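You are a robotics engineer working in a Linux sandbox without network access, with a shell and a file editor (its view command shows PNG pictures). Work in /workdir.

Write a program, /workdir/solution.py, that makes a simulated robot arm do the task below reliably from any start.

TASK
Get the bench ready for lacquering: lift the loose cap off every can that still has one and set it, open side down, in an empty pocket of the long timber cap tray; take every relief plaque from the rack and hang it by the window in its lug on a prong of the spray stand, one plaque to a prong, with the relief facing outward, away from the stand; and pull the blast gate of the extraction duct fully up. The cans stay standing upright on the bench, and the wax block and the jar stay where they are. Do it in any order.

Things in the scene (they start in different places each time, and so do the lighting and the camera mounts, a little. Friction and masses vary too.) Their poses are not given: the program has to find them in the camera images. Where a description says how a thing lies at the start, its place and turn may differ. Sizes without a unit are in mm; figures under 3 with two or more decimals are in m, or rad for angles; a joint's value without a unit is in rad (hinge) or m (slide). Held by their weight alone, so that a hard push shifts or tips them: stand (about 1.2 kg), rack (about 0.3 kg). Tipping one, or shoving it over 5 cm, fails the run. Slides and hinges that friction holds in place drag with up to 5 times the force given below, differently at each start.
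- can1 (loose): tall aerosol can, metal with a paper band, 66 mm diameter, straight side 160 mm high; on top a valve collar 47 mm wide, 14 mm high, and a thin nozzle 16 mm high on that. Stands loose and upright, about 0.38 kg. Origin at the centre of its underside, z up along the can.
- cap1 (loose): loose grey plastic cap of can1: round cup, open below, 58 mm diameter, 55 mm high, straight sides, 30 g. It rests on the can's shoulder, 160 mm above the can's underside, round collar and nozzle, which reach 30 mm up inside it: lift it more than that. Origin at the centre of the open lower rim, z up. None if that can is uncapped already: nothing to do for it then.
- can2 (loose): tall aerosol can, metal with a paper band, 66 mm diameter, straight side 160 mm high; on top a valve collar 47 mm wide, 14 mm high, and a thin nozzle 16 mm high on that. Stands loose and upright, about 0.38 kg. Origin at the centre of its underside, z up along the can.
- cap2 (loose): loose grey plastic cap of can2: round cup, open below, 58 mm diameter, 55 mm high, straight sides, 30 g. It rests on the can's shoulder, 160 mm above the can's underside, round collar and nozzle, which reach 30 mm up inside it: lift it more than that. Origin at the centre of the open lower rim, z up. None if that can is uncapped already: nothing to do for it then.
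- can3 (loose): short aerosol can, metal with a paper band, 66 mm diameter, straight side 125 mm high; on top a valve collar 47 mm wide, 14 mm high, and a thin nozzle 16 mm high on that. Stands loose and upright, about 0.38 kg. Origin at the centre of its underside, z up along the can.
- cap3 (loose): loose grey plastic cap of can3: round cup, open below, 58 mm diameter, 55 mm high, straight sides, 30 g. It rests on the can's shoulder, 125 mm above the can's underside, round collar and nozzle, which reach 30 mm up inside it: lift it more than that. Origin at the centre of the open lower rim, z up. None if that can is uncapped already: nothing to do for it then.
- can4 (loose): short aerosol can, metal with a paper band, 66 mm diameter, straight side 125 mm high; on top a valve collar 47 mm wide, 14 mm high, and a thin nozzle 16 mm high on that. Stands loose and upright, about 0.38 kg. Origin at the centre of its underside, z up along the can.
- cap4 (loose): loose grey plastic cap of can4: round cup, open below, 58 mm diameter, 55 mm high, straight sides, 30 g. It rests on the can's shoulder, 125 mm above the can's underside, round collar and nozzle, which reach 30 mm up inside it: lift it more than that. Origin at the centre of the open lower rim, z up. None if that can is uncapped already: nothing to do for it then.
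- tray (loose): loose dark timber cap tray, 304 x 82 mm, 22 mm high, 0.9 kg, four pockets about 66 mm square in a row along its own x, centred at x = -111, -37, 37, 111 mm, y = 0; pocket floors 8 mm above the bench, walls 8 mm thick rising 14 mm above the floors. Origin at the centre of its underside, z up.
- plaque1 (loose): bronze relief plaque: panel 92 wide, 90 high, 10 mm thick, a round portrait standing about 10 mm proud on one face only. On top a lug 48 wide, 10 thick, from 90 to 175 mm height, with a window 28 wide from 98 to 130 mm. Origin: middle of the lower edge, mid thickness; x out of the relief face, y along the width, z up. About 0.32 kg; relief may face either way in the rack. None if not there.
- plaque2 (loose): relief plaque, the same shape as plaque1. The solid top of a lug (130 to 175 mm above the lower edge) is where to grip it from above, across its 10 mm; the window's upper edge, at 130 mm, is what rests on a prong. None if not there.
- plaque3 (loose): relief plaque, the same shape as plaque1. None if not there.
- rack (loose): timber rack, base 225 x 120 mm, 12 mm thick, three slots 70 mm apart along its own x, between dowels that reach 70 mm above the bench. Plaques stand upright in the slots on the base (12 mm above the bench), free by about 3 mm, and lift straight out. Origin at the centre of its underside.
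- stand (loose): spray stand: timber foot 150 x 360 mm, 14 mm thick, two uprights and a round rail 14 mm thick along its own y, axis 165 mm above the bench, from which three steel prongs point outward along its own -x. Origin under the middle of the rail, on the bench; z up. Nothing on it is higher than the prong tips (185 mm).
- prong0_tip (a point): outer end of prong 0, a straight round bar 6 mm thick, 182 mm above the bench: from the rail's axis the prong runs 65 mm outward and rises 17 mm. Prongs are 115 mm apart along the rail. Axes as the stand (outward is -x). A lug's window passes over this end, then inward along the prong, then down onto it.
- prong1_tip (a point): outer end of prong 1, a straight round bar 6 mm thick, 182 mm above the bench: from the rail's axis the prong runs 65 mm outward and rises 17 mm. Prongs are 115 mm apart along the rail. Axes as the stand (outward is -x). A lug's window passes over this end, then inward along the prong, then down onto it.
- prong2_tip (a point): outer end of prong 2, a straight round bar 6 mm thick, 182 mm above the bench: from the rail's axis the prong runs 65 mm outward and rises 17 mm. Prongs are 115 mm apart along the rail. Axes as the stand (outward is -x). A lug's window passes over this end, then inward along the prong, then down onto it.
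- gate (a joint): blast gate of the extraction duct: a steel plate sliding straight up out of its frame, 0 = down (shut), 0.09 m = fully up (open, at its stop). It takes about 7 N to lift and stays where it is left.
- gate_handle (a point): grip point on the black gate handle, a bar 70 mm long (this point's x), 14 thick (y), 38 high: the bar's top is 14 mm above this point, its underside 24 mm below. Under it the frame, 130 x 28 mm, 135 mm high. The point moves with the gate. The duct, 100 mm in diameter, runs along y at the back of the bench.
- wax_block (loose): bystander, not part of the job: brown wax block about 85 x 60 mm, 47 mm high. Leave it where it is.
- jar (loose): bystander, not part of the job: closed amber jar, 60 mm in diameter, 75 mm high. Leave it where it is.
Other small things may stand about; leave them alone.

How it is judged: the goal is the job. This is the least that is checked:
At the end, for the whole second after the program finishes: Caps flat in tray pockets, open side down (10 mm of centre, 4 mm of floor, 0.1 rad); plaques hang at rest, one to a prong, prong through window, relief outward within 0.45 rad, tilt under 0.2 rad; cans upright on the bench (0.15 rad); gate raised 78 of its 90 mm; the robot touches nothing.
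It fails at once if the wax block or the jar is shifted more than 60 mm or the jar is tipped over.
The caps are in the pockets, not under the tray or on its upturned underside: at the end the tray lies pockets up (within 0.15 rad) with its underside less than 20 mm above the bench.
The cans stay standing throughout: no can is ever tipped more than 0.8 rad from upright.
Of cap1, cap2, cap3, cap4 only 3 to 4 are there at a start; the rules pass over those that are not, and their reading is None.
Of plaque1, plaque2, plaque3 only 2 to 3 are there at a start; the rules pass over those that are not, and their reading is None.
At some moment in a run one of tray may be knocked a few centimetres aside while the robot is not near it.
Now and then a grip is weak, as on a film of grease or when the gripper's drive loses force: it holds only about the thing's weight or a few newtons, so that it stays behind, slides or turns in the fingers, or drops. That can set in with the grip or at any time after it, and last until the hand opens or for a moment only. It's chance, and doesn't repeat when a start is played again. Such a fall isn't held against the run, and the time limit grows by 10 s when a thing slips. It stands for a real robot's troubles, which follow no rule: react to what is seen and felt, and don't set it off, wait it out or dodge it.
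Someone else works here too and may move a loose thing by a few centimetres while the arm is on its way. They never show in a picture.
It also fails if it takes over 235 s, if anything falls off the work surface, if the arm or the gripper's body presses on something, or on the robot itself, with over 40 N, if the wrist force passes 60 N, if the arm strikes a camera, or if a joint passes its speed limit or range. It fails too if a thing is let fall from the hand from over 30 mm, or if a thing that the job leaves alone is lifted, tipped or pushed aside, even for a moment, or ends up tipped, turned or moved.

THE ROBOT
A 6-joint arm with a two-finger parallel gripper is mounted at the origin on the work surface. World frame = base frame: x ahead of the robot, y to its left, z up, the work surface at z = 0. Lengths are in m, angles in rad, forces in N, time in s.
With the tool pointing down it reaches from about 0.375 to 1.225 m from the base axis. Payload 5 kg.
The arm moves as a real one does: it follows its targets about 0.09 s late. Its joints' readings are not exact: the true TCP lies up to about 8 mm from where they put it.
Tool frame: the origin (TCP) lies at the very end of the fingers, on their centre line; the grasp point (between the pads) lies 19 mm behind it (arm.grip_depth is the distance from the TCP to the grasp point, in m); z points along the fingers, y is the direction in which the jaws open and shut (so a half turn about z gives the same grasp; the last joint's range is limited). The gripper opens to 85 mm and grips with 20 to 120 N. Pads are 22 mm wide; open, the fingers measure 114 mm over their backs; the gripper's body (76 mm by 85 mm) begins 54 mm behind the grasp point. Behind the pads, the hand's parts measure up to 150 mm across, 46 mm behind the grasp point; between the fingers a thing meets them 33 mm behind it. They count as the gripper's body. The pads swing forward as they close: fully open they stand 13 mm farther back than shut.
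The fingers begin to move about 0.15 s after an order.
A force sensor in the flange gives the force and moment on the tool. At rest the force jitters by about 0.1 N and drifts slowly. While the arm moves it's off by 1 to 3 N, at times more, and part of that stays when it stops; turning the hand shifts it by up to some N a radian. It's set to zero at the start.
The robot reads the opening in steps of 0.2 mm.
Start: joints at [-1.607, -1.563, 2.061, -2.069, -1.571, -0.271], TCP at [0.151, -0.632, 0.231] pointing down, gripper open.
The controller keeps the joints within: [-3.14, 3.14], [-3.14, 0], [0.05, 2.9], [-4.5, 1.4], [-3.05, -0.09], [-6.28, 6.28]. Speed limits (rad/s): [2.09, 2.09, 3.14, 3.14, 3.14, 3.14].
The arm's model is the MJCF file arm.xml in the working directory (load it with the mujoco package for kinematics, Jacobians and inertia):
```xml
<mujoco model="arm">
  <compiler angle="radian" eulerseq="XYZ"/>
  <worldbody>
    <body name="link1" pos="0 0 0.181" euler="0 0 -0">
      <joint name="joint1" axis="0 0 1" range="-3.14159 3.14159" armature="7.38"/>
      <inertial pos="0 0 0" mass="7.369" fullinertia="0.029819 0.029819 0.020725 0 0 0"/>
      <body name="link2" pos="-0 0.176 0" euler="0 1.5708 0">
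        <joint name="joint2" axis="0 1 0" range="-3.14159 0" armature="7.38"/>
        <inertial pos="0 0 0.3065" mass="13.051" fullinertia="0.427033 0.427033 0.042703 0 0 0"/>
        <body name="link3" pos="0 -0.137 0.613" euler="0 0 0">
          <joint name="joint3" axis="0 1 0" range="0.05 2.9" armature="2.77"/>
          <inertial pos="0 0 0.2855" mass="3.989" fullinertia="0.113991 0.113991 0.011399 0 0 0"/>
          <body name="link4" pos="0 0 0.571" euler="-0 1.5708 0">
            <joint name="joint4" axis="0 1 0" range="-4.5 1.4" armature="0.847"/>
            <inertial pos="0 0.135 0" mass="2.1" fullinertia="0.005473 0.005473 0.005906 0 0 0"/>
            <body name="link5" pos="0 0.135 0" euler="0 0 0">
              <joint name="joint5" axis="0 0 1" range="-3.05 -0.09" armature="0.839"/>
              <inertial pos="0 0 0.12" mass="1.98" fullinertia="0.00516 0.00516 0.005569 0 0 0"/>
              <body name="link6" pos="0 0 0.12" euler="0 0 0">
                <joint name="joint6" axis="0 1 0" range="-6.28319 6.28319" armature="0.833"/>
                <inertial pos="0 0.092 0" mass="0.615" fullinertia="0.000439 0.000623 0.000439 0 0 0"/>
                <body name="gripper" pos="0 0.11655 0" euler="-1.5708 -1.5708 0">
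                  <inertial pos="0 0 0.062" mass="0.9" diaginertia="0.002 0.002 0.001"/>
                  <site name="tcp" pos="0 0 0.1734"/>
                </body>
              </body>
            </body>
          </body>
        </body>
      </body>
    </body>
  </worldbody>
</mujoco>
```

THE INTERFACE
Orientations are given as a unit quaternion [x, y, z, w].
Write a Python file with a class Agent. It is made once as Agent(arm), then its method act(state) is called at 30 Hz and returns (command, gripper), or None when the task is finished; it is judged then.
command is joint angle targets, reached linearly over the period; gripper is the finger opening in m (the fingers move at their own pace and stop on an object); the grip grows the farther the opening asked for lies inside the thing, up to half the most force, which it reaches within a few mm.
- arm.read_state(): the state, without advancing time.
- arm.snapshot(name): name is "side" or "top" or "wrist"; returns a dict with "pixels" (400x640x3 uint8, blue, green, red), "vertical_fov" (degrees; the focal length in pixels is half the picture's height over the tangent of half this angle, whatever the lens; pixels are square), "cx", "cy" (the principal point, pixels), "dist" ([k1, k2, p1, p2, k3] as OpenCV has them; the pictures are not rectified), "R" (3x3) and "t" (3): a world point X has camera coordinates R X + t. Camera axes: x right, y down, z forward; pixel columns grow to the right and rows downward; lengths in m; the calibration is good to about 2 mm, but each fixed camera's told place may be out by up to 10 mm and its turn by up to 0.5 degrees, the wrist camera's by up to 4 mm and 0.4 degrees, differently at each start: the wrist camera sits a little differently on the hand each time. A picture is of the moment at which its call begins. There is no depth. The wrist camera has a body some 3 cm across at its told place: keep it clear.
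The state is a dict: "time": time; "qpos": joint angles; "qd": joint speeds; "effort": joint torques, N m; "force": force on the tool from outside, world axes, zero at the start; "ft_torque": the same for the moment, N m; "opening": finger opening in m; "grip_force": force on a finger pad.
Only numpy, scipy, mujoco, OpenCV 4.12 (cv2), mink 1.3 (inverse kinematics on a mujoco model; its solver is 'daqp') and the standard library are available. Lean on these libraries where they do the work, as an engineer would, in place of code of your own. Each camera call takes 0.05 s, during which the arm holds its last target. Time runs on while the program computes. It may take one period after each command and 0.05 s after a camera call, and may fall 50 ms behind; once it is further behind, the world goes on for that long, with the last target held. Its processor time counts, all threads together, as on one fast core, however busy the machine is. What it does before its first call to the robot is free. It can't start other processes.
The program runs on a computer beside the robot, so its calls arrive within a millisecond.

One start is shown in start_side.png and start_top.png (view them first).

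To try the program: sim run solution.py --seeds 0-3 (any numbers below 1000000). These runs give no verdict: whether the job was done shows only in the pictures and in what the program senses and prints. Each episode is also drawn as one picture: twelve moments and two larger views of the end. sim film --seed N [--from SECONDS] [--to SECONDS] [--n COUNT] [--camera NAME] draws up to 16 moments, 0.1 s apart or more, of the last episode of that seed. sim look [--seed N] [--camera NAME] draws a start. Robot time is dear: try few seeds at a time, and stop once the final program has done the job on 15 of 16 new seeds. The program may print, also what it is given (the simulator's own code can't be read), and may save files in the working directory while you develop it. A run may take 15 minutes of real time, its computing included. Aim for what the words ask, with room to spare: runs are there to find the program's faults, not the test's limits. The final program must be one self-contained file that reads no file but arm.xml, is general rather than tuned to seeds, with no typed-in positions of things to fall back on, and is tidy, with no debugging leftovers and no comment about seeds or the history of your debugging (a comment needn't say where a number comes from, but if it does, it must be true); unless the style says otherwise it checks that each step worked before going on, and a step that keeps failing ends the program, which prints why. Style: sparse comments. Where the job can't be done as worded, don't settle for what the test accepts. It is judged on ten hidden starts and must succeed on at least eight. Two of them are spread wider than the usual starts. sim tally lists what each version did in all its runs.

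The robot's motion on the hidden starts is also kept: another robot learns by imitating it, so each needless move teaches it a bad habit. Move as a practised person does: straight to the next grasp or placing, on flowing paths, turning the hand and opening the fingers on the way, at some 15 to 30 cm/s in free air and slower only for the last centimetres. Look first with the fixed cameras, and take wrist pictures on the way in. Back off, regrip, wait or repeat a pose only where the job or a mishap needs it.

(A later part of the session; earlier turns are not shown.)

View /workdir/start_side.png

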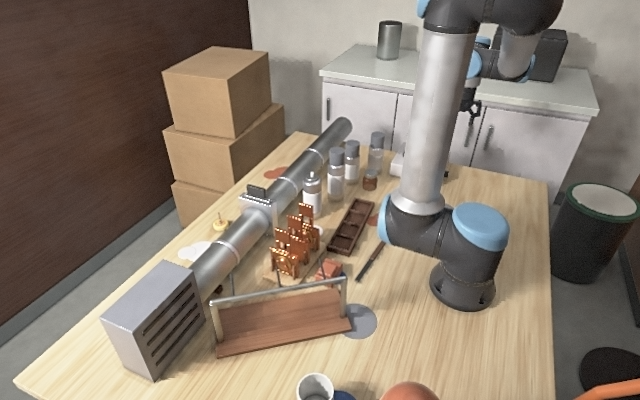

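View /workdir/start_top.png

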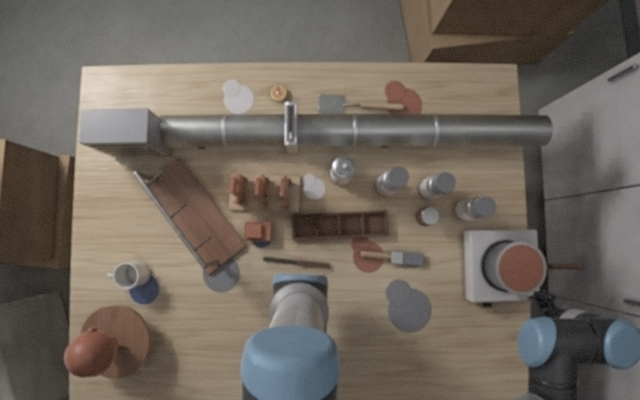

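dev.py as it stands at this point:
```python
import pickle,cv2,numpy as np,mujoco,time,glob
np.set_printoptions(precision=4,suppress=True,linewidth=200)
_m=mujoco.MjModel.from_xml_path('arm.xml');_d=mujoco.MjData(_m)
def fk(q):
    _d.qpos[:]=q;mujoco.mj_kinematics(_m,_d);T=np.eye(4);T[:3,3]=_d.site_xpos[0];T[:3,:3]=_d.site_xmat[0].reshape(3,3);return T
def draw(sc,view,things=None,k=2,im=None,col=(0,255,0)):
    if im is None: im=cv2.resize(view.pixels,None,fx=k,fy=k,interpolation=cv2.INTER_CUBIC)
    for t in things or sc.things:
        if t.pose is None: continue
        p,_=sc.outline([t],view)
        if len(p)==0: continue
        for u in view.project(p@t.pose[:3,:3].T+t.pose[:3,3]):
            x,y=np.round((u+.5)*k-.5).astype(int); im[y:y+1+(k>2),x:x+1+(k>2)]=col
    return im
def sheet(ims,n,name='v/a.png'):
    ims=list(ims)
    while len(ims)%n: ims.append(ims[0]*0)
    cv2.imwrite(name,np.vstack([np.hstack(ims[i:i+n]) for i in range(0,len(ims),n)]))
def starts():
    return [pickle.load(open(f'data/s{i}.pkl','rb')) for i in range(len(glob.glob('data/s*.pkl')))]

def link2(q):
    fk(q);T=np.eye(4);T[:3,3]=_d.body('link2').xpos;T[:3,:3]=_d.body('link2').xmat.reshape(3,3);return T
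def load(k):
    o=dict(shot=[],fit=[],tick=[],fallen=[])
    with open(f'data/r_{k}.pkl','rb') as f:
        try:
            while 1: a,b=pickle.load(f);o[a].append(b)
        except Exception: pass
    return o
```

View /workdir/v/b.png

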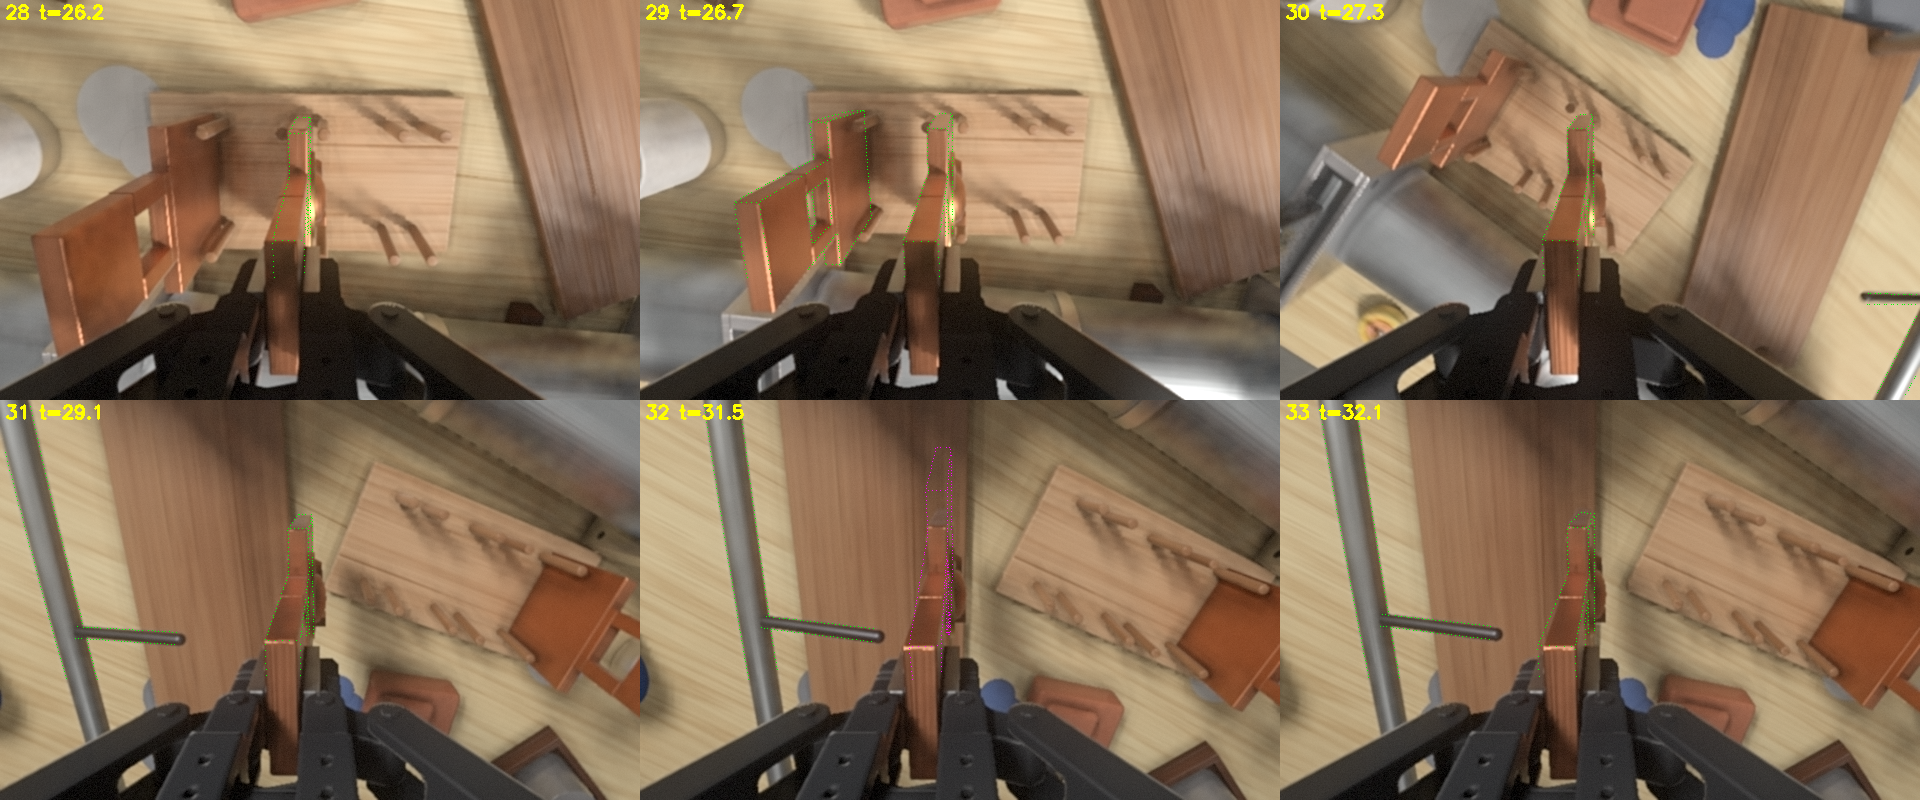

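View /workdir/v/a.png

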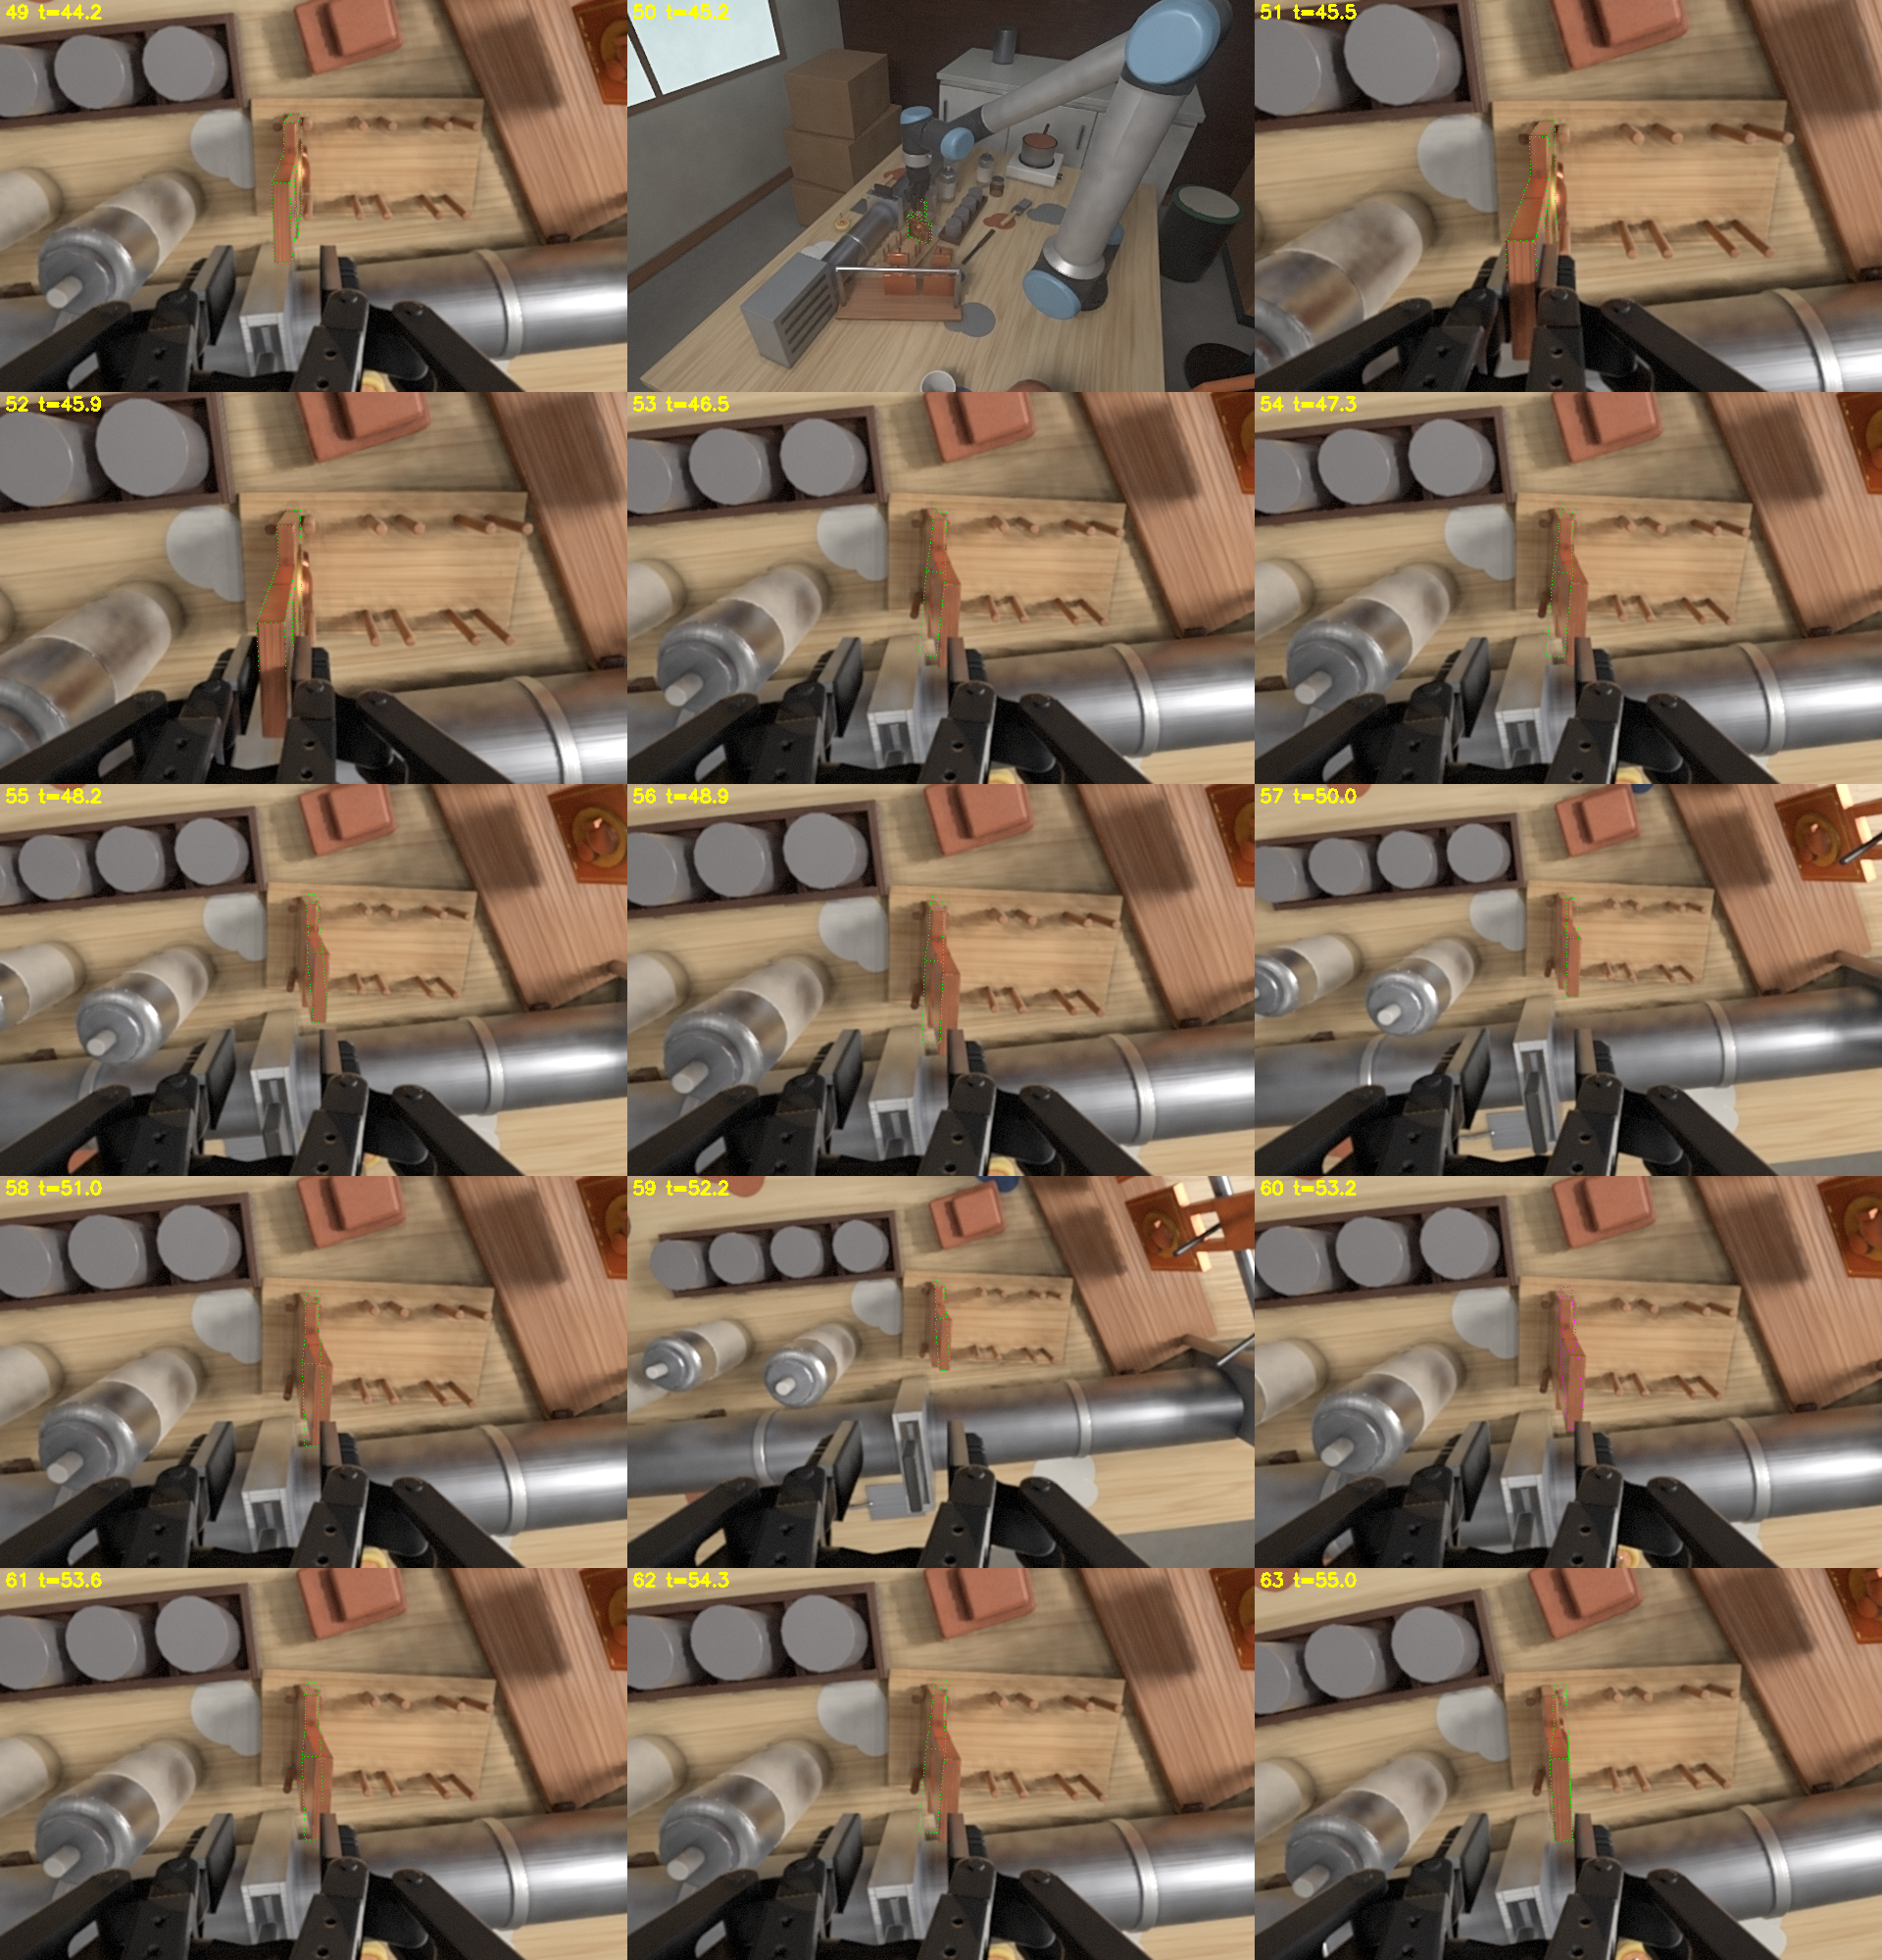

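```bash
cd /workdir && cat > weak.py <<'E'
from dev import *
import sys
for k in sys.argv[1:]:
    o=load(k);T=o['tick'];seg=[];n=0
    for x in T+[None]:
        if x is not None and x['st']['grip_force']>.01 and (seg or x['st']['grip_force']>30): seg.append(x)
        elif seg:
            while seg and seg[-1]['grip']>seg[-1]['st']['opening']+.004: seg.pop()
            f=np.array([s['st']['grip_force'] for s in seg]);n+=len(seg)>3
            if len(seg)>3:
                w=np.flatnonzero(f<(15.5 if seg[0]['st']['opening']>.05 else 45));w=w[w>2]
                if len(w):
                    i=w[0];d=fk(seg[i]['st']['qpos'])[:3,3]-fk(seg[0]['st']['qpos'])[:3,3]
                    print(k,'t%.1f'%seg[0]['st']['time'],'o%.0f'%(seg[2]['st']['opening']*1000),'after %.2f'%(seg[i]['st']['time']-seg[0]['st']['time']),(d*1000).round(),' '.join('%.0f'%v for v in f[max(0,i-4):i+26]))
            seg=[]
    print(k,n,'grips')
E
python weak.py b5d53 b858a e4edd e6b27 e1659 ec85d ea584 eb11b e2480 e0811; python show.py e1659 t 45.4 46.2
```

```text
b5d53 t23.7 o9 after 0.22 [-0. -0.  0.] 59 59 59 59 44 15 9 8 7 6 5 4 4 6
b5d53 4 grips
b858a t28.8 o9 after 0.25 [-1.  0.  1.] 59 59 58 58 19 13 12 10 9 7 6 6 9
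b858a t34.1 o8 after 0.15 [-0. -0.  0.] 38 39 39 39 38 38 38 38 38 38 38 38 38 38 38 38 38 38 38 38 38 38 38 38 37 36 36 35 34
b858a t42.4 o9 after 0.22 [-0.  0.  0.] 59 59 59 59 30 14 10 10 8 7 6 5 5 5
b858a 6 grips
e4edd t13.2 o57 after 0.57 [-3.  1. 34.] 64 34 34 29 9 5 4 4 4 4 4 4 4 4 4 4 4
e4edd 2 grips
e6b27 4 grips
e1659 t18.7 o57 after 0.60 [-3.  4. 40.] 36 32 32 18 15 14 14 14 14 14 14 14 14 14 14 14 14 14 14 14 14 14 14 14 14 14 14 14 14 14
e1659 t45.5 o9 after 0.22 [-0.  0.  0.] 59 59 59 59 44
e1659 9 grips
ec85d t19.4 o57 after 0.57 [-1.  1. 35.] 64 62 60 49 15 9 25 36 36 36 36 36 36 36 36 36 36 36 36 36 36 36 36 36 36 36 36 35 34 32
ec85d t26.7 o57 after 15.40 [-143.  118. -122.] 22 22 21 22 8 3 3 3 3 64 64 64 64 64 64 64 64 64 64 64 64 64 64 64 64 64 62 58 54 49
ec85d 4 grips
ea584 3 grips
eb11b t19.0 o57 after 0.57 [-1.  1. 35.] 64 55 54 36 11 7 6 6 22 35 36 36 36 36 36 36 36 36
eb11b 9 grips
e2480 3 grips
e0811 t6.7 o57 after 0.57 [-2.  2. 34.] 64 63 63 27 12 31 31 31 31 31 31 31 31 31 31 31 31 31 31 31 31 31 31 30 29 28 27 26 24 24
e0811 6 grips
45.42 [547.1  17.4 158. ] 3.03 tz158.0 F [2.8 1.2 0.5] o17.7/6.0 g0.0 cpu0 0 grasp_lug>take>until
45.45 [547.1  17.4 158. ] 3.03 tz158.0 F [2.5 1.  0.3] o12.8/6.0 g0.0 cpu0 0 grasp_lug>take>until
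45.48 [547.1  17.4 158.1] 3.03 tz158.0 F [3.3 1.3 0.9] o9.3/6.0 g58.8 cpu1 0 pick_plaque>grasp_lug>take
45.52 [547.2  17.4 158.2] 3.03 tz158.1 F [ 3.1  1.2 -0.4] o9.3/6.0 g59.1 cpu28 44 approach>lifting>until
45.60 [547.2  17.4 158.1] 3.03 tz158.6 F [3.  1.2 1.1] o9.3/6.0 g59.2 cpu1 44 approach>lifting>until
45.63 [547.2  17.4 158.2] 3.03 tz159.8 F [ 3.7  1.1 -0. ] o9.3/6.0 g59.2 cpu0 44 approach>lifting>until
45.67 [547.1  17.5 158.2] 3.03 tz161.9 F [ 2.8  0.9 -3.2] o9.3/6.0 g58.7 cpu0 44 approach>lifting>until
45.70 [546.9  17.5 158.5] 3.03 tz165.1 F [ 2.1  1.3 -3.9] o9.6/6.0 g43.8 cpu0 44 approach>lifting>until
45.73 [546.7  17.5 159.5] 3.03 tz165.1 F [ 2.   0.8 -2.8] o9.8/31.3 g14.6 cpu0 0 let_go>release>until
45.77 [546.7  17.5 161.2] 3.03 tz165.1 F [ 2.2  1.4 -0.9] o9.8/31.3 g9.3 cpu1 0 let_go>release>until
45.80 [546.9  17.5 163. ] 3.03 tz165.1 F [ 2.3  2.1 -0.1] o9.8/31.3 g8.2 cpu1 0 let_go>release>until
45.83 [547.1  17.4 164.1] 3.03 tz165.1 F [ 2.8  2.  -0.1] o9.8/31.3 g7.9 cpu0 0 let_go>release>until
45.87 [547.1  17.4 164.7] 3.03 tz165.1 F [ 2.3  1.1 -0.5] o9.8/31.3 g7.7 cpu0 0 let_go>release>until
45.90 [547.1  17.4 165. ] 3.03 tz165.1 F [ 2.3  1.  -0.3] o11.2/31.3 g0.0 cpu0 0 let_go>release>until
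45.93 [547.2  17.4 165.1] 3.03 tz165.3 F [ 2.4  0.8 -0.2] o15.8/36.0 g0.0 cpu31 34 grasp_lug>approach>look
46.02 [547.1  17.4 165.1] 3.03 tz166.1 F [ 2.3  1.  -0.4] o28.2/36.0 g0.0 cpu4 34 grasp_lug>approach>until
46.05 [547.1  17.4 165.2] 3.03 tz168.0 F [ 2.1  0.8 -0.7] o31.0/36.0 g0.0 cpu0 30 grasp_lug>approach>until
46.08 [547.   17.5 165.4] 3.03 tz171.4 F [ 2.2  0.6 -1.2] o31.2/36.0 g0.0 cpu0 27 grasp_lug>approach>until
46.12 [546.9  17.5 166.2] 3.03 tz176.4 F [ 3.1  0.4 -2.1] o31.2/36.0 g0.0 cpu0 25 grasp_lug>approach>until
46.15 [546.8  17.5 167.8] 3.03 tz182.6 F [ 2.5  0.8 -2.6] o32.6/36.0 g0.0 cpu0 23 grasp_lug>approach>until
46.18 [546.7  17.5 170.6] 3.03 tz189.5 F [ 2.9 -0.2 -3. ] o35.6/36.0 g0.0 cpu0 21 grasp_lug>approach>until
```

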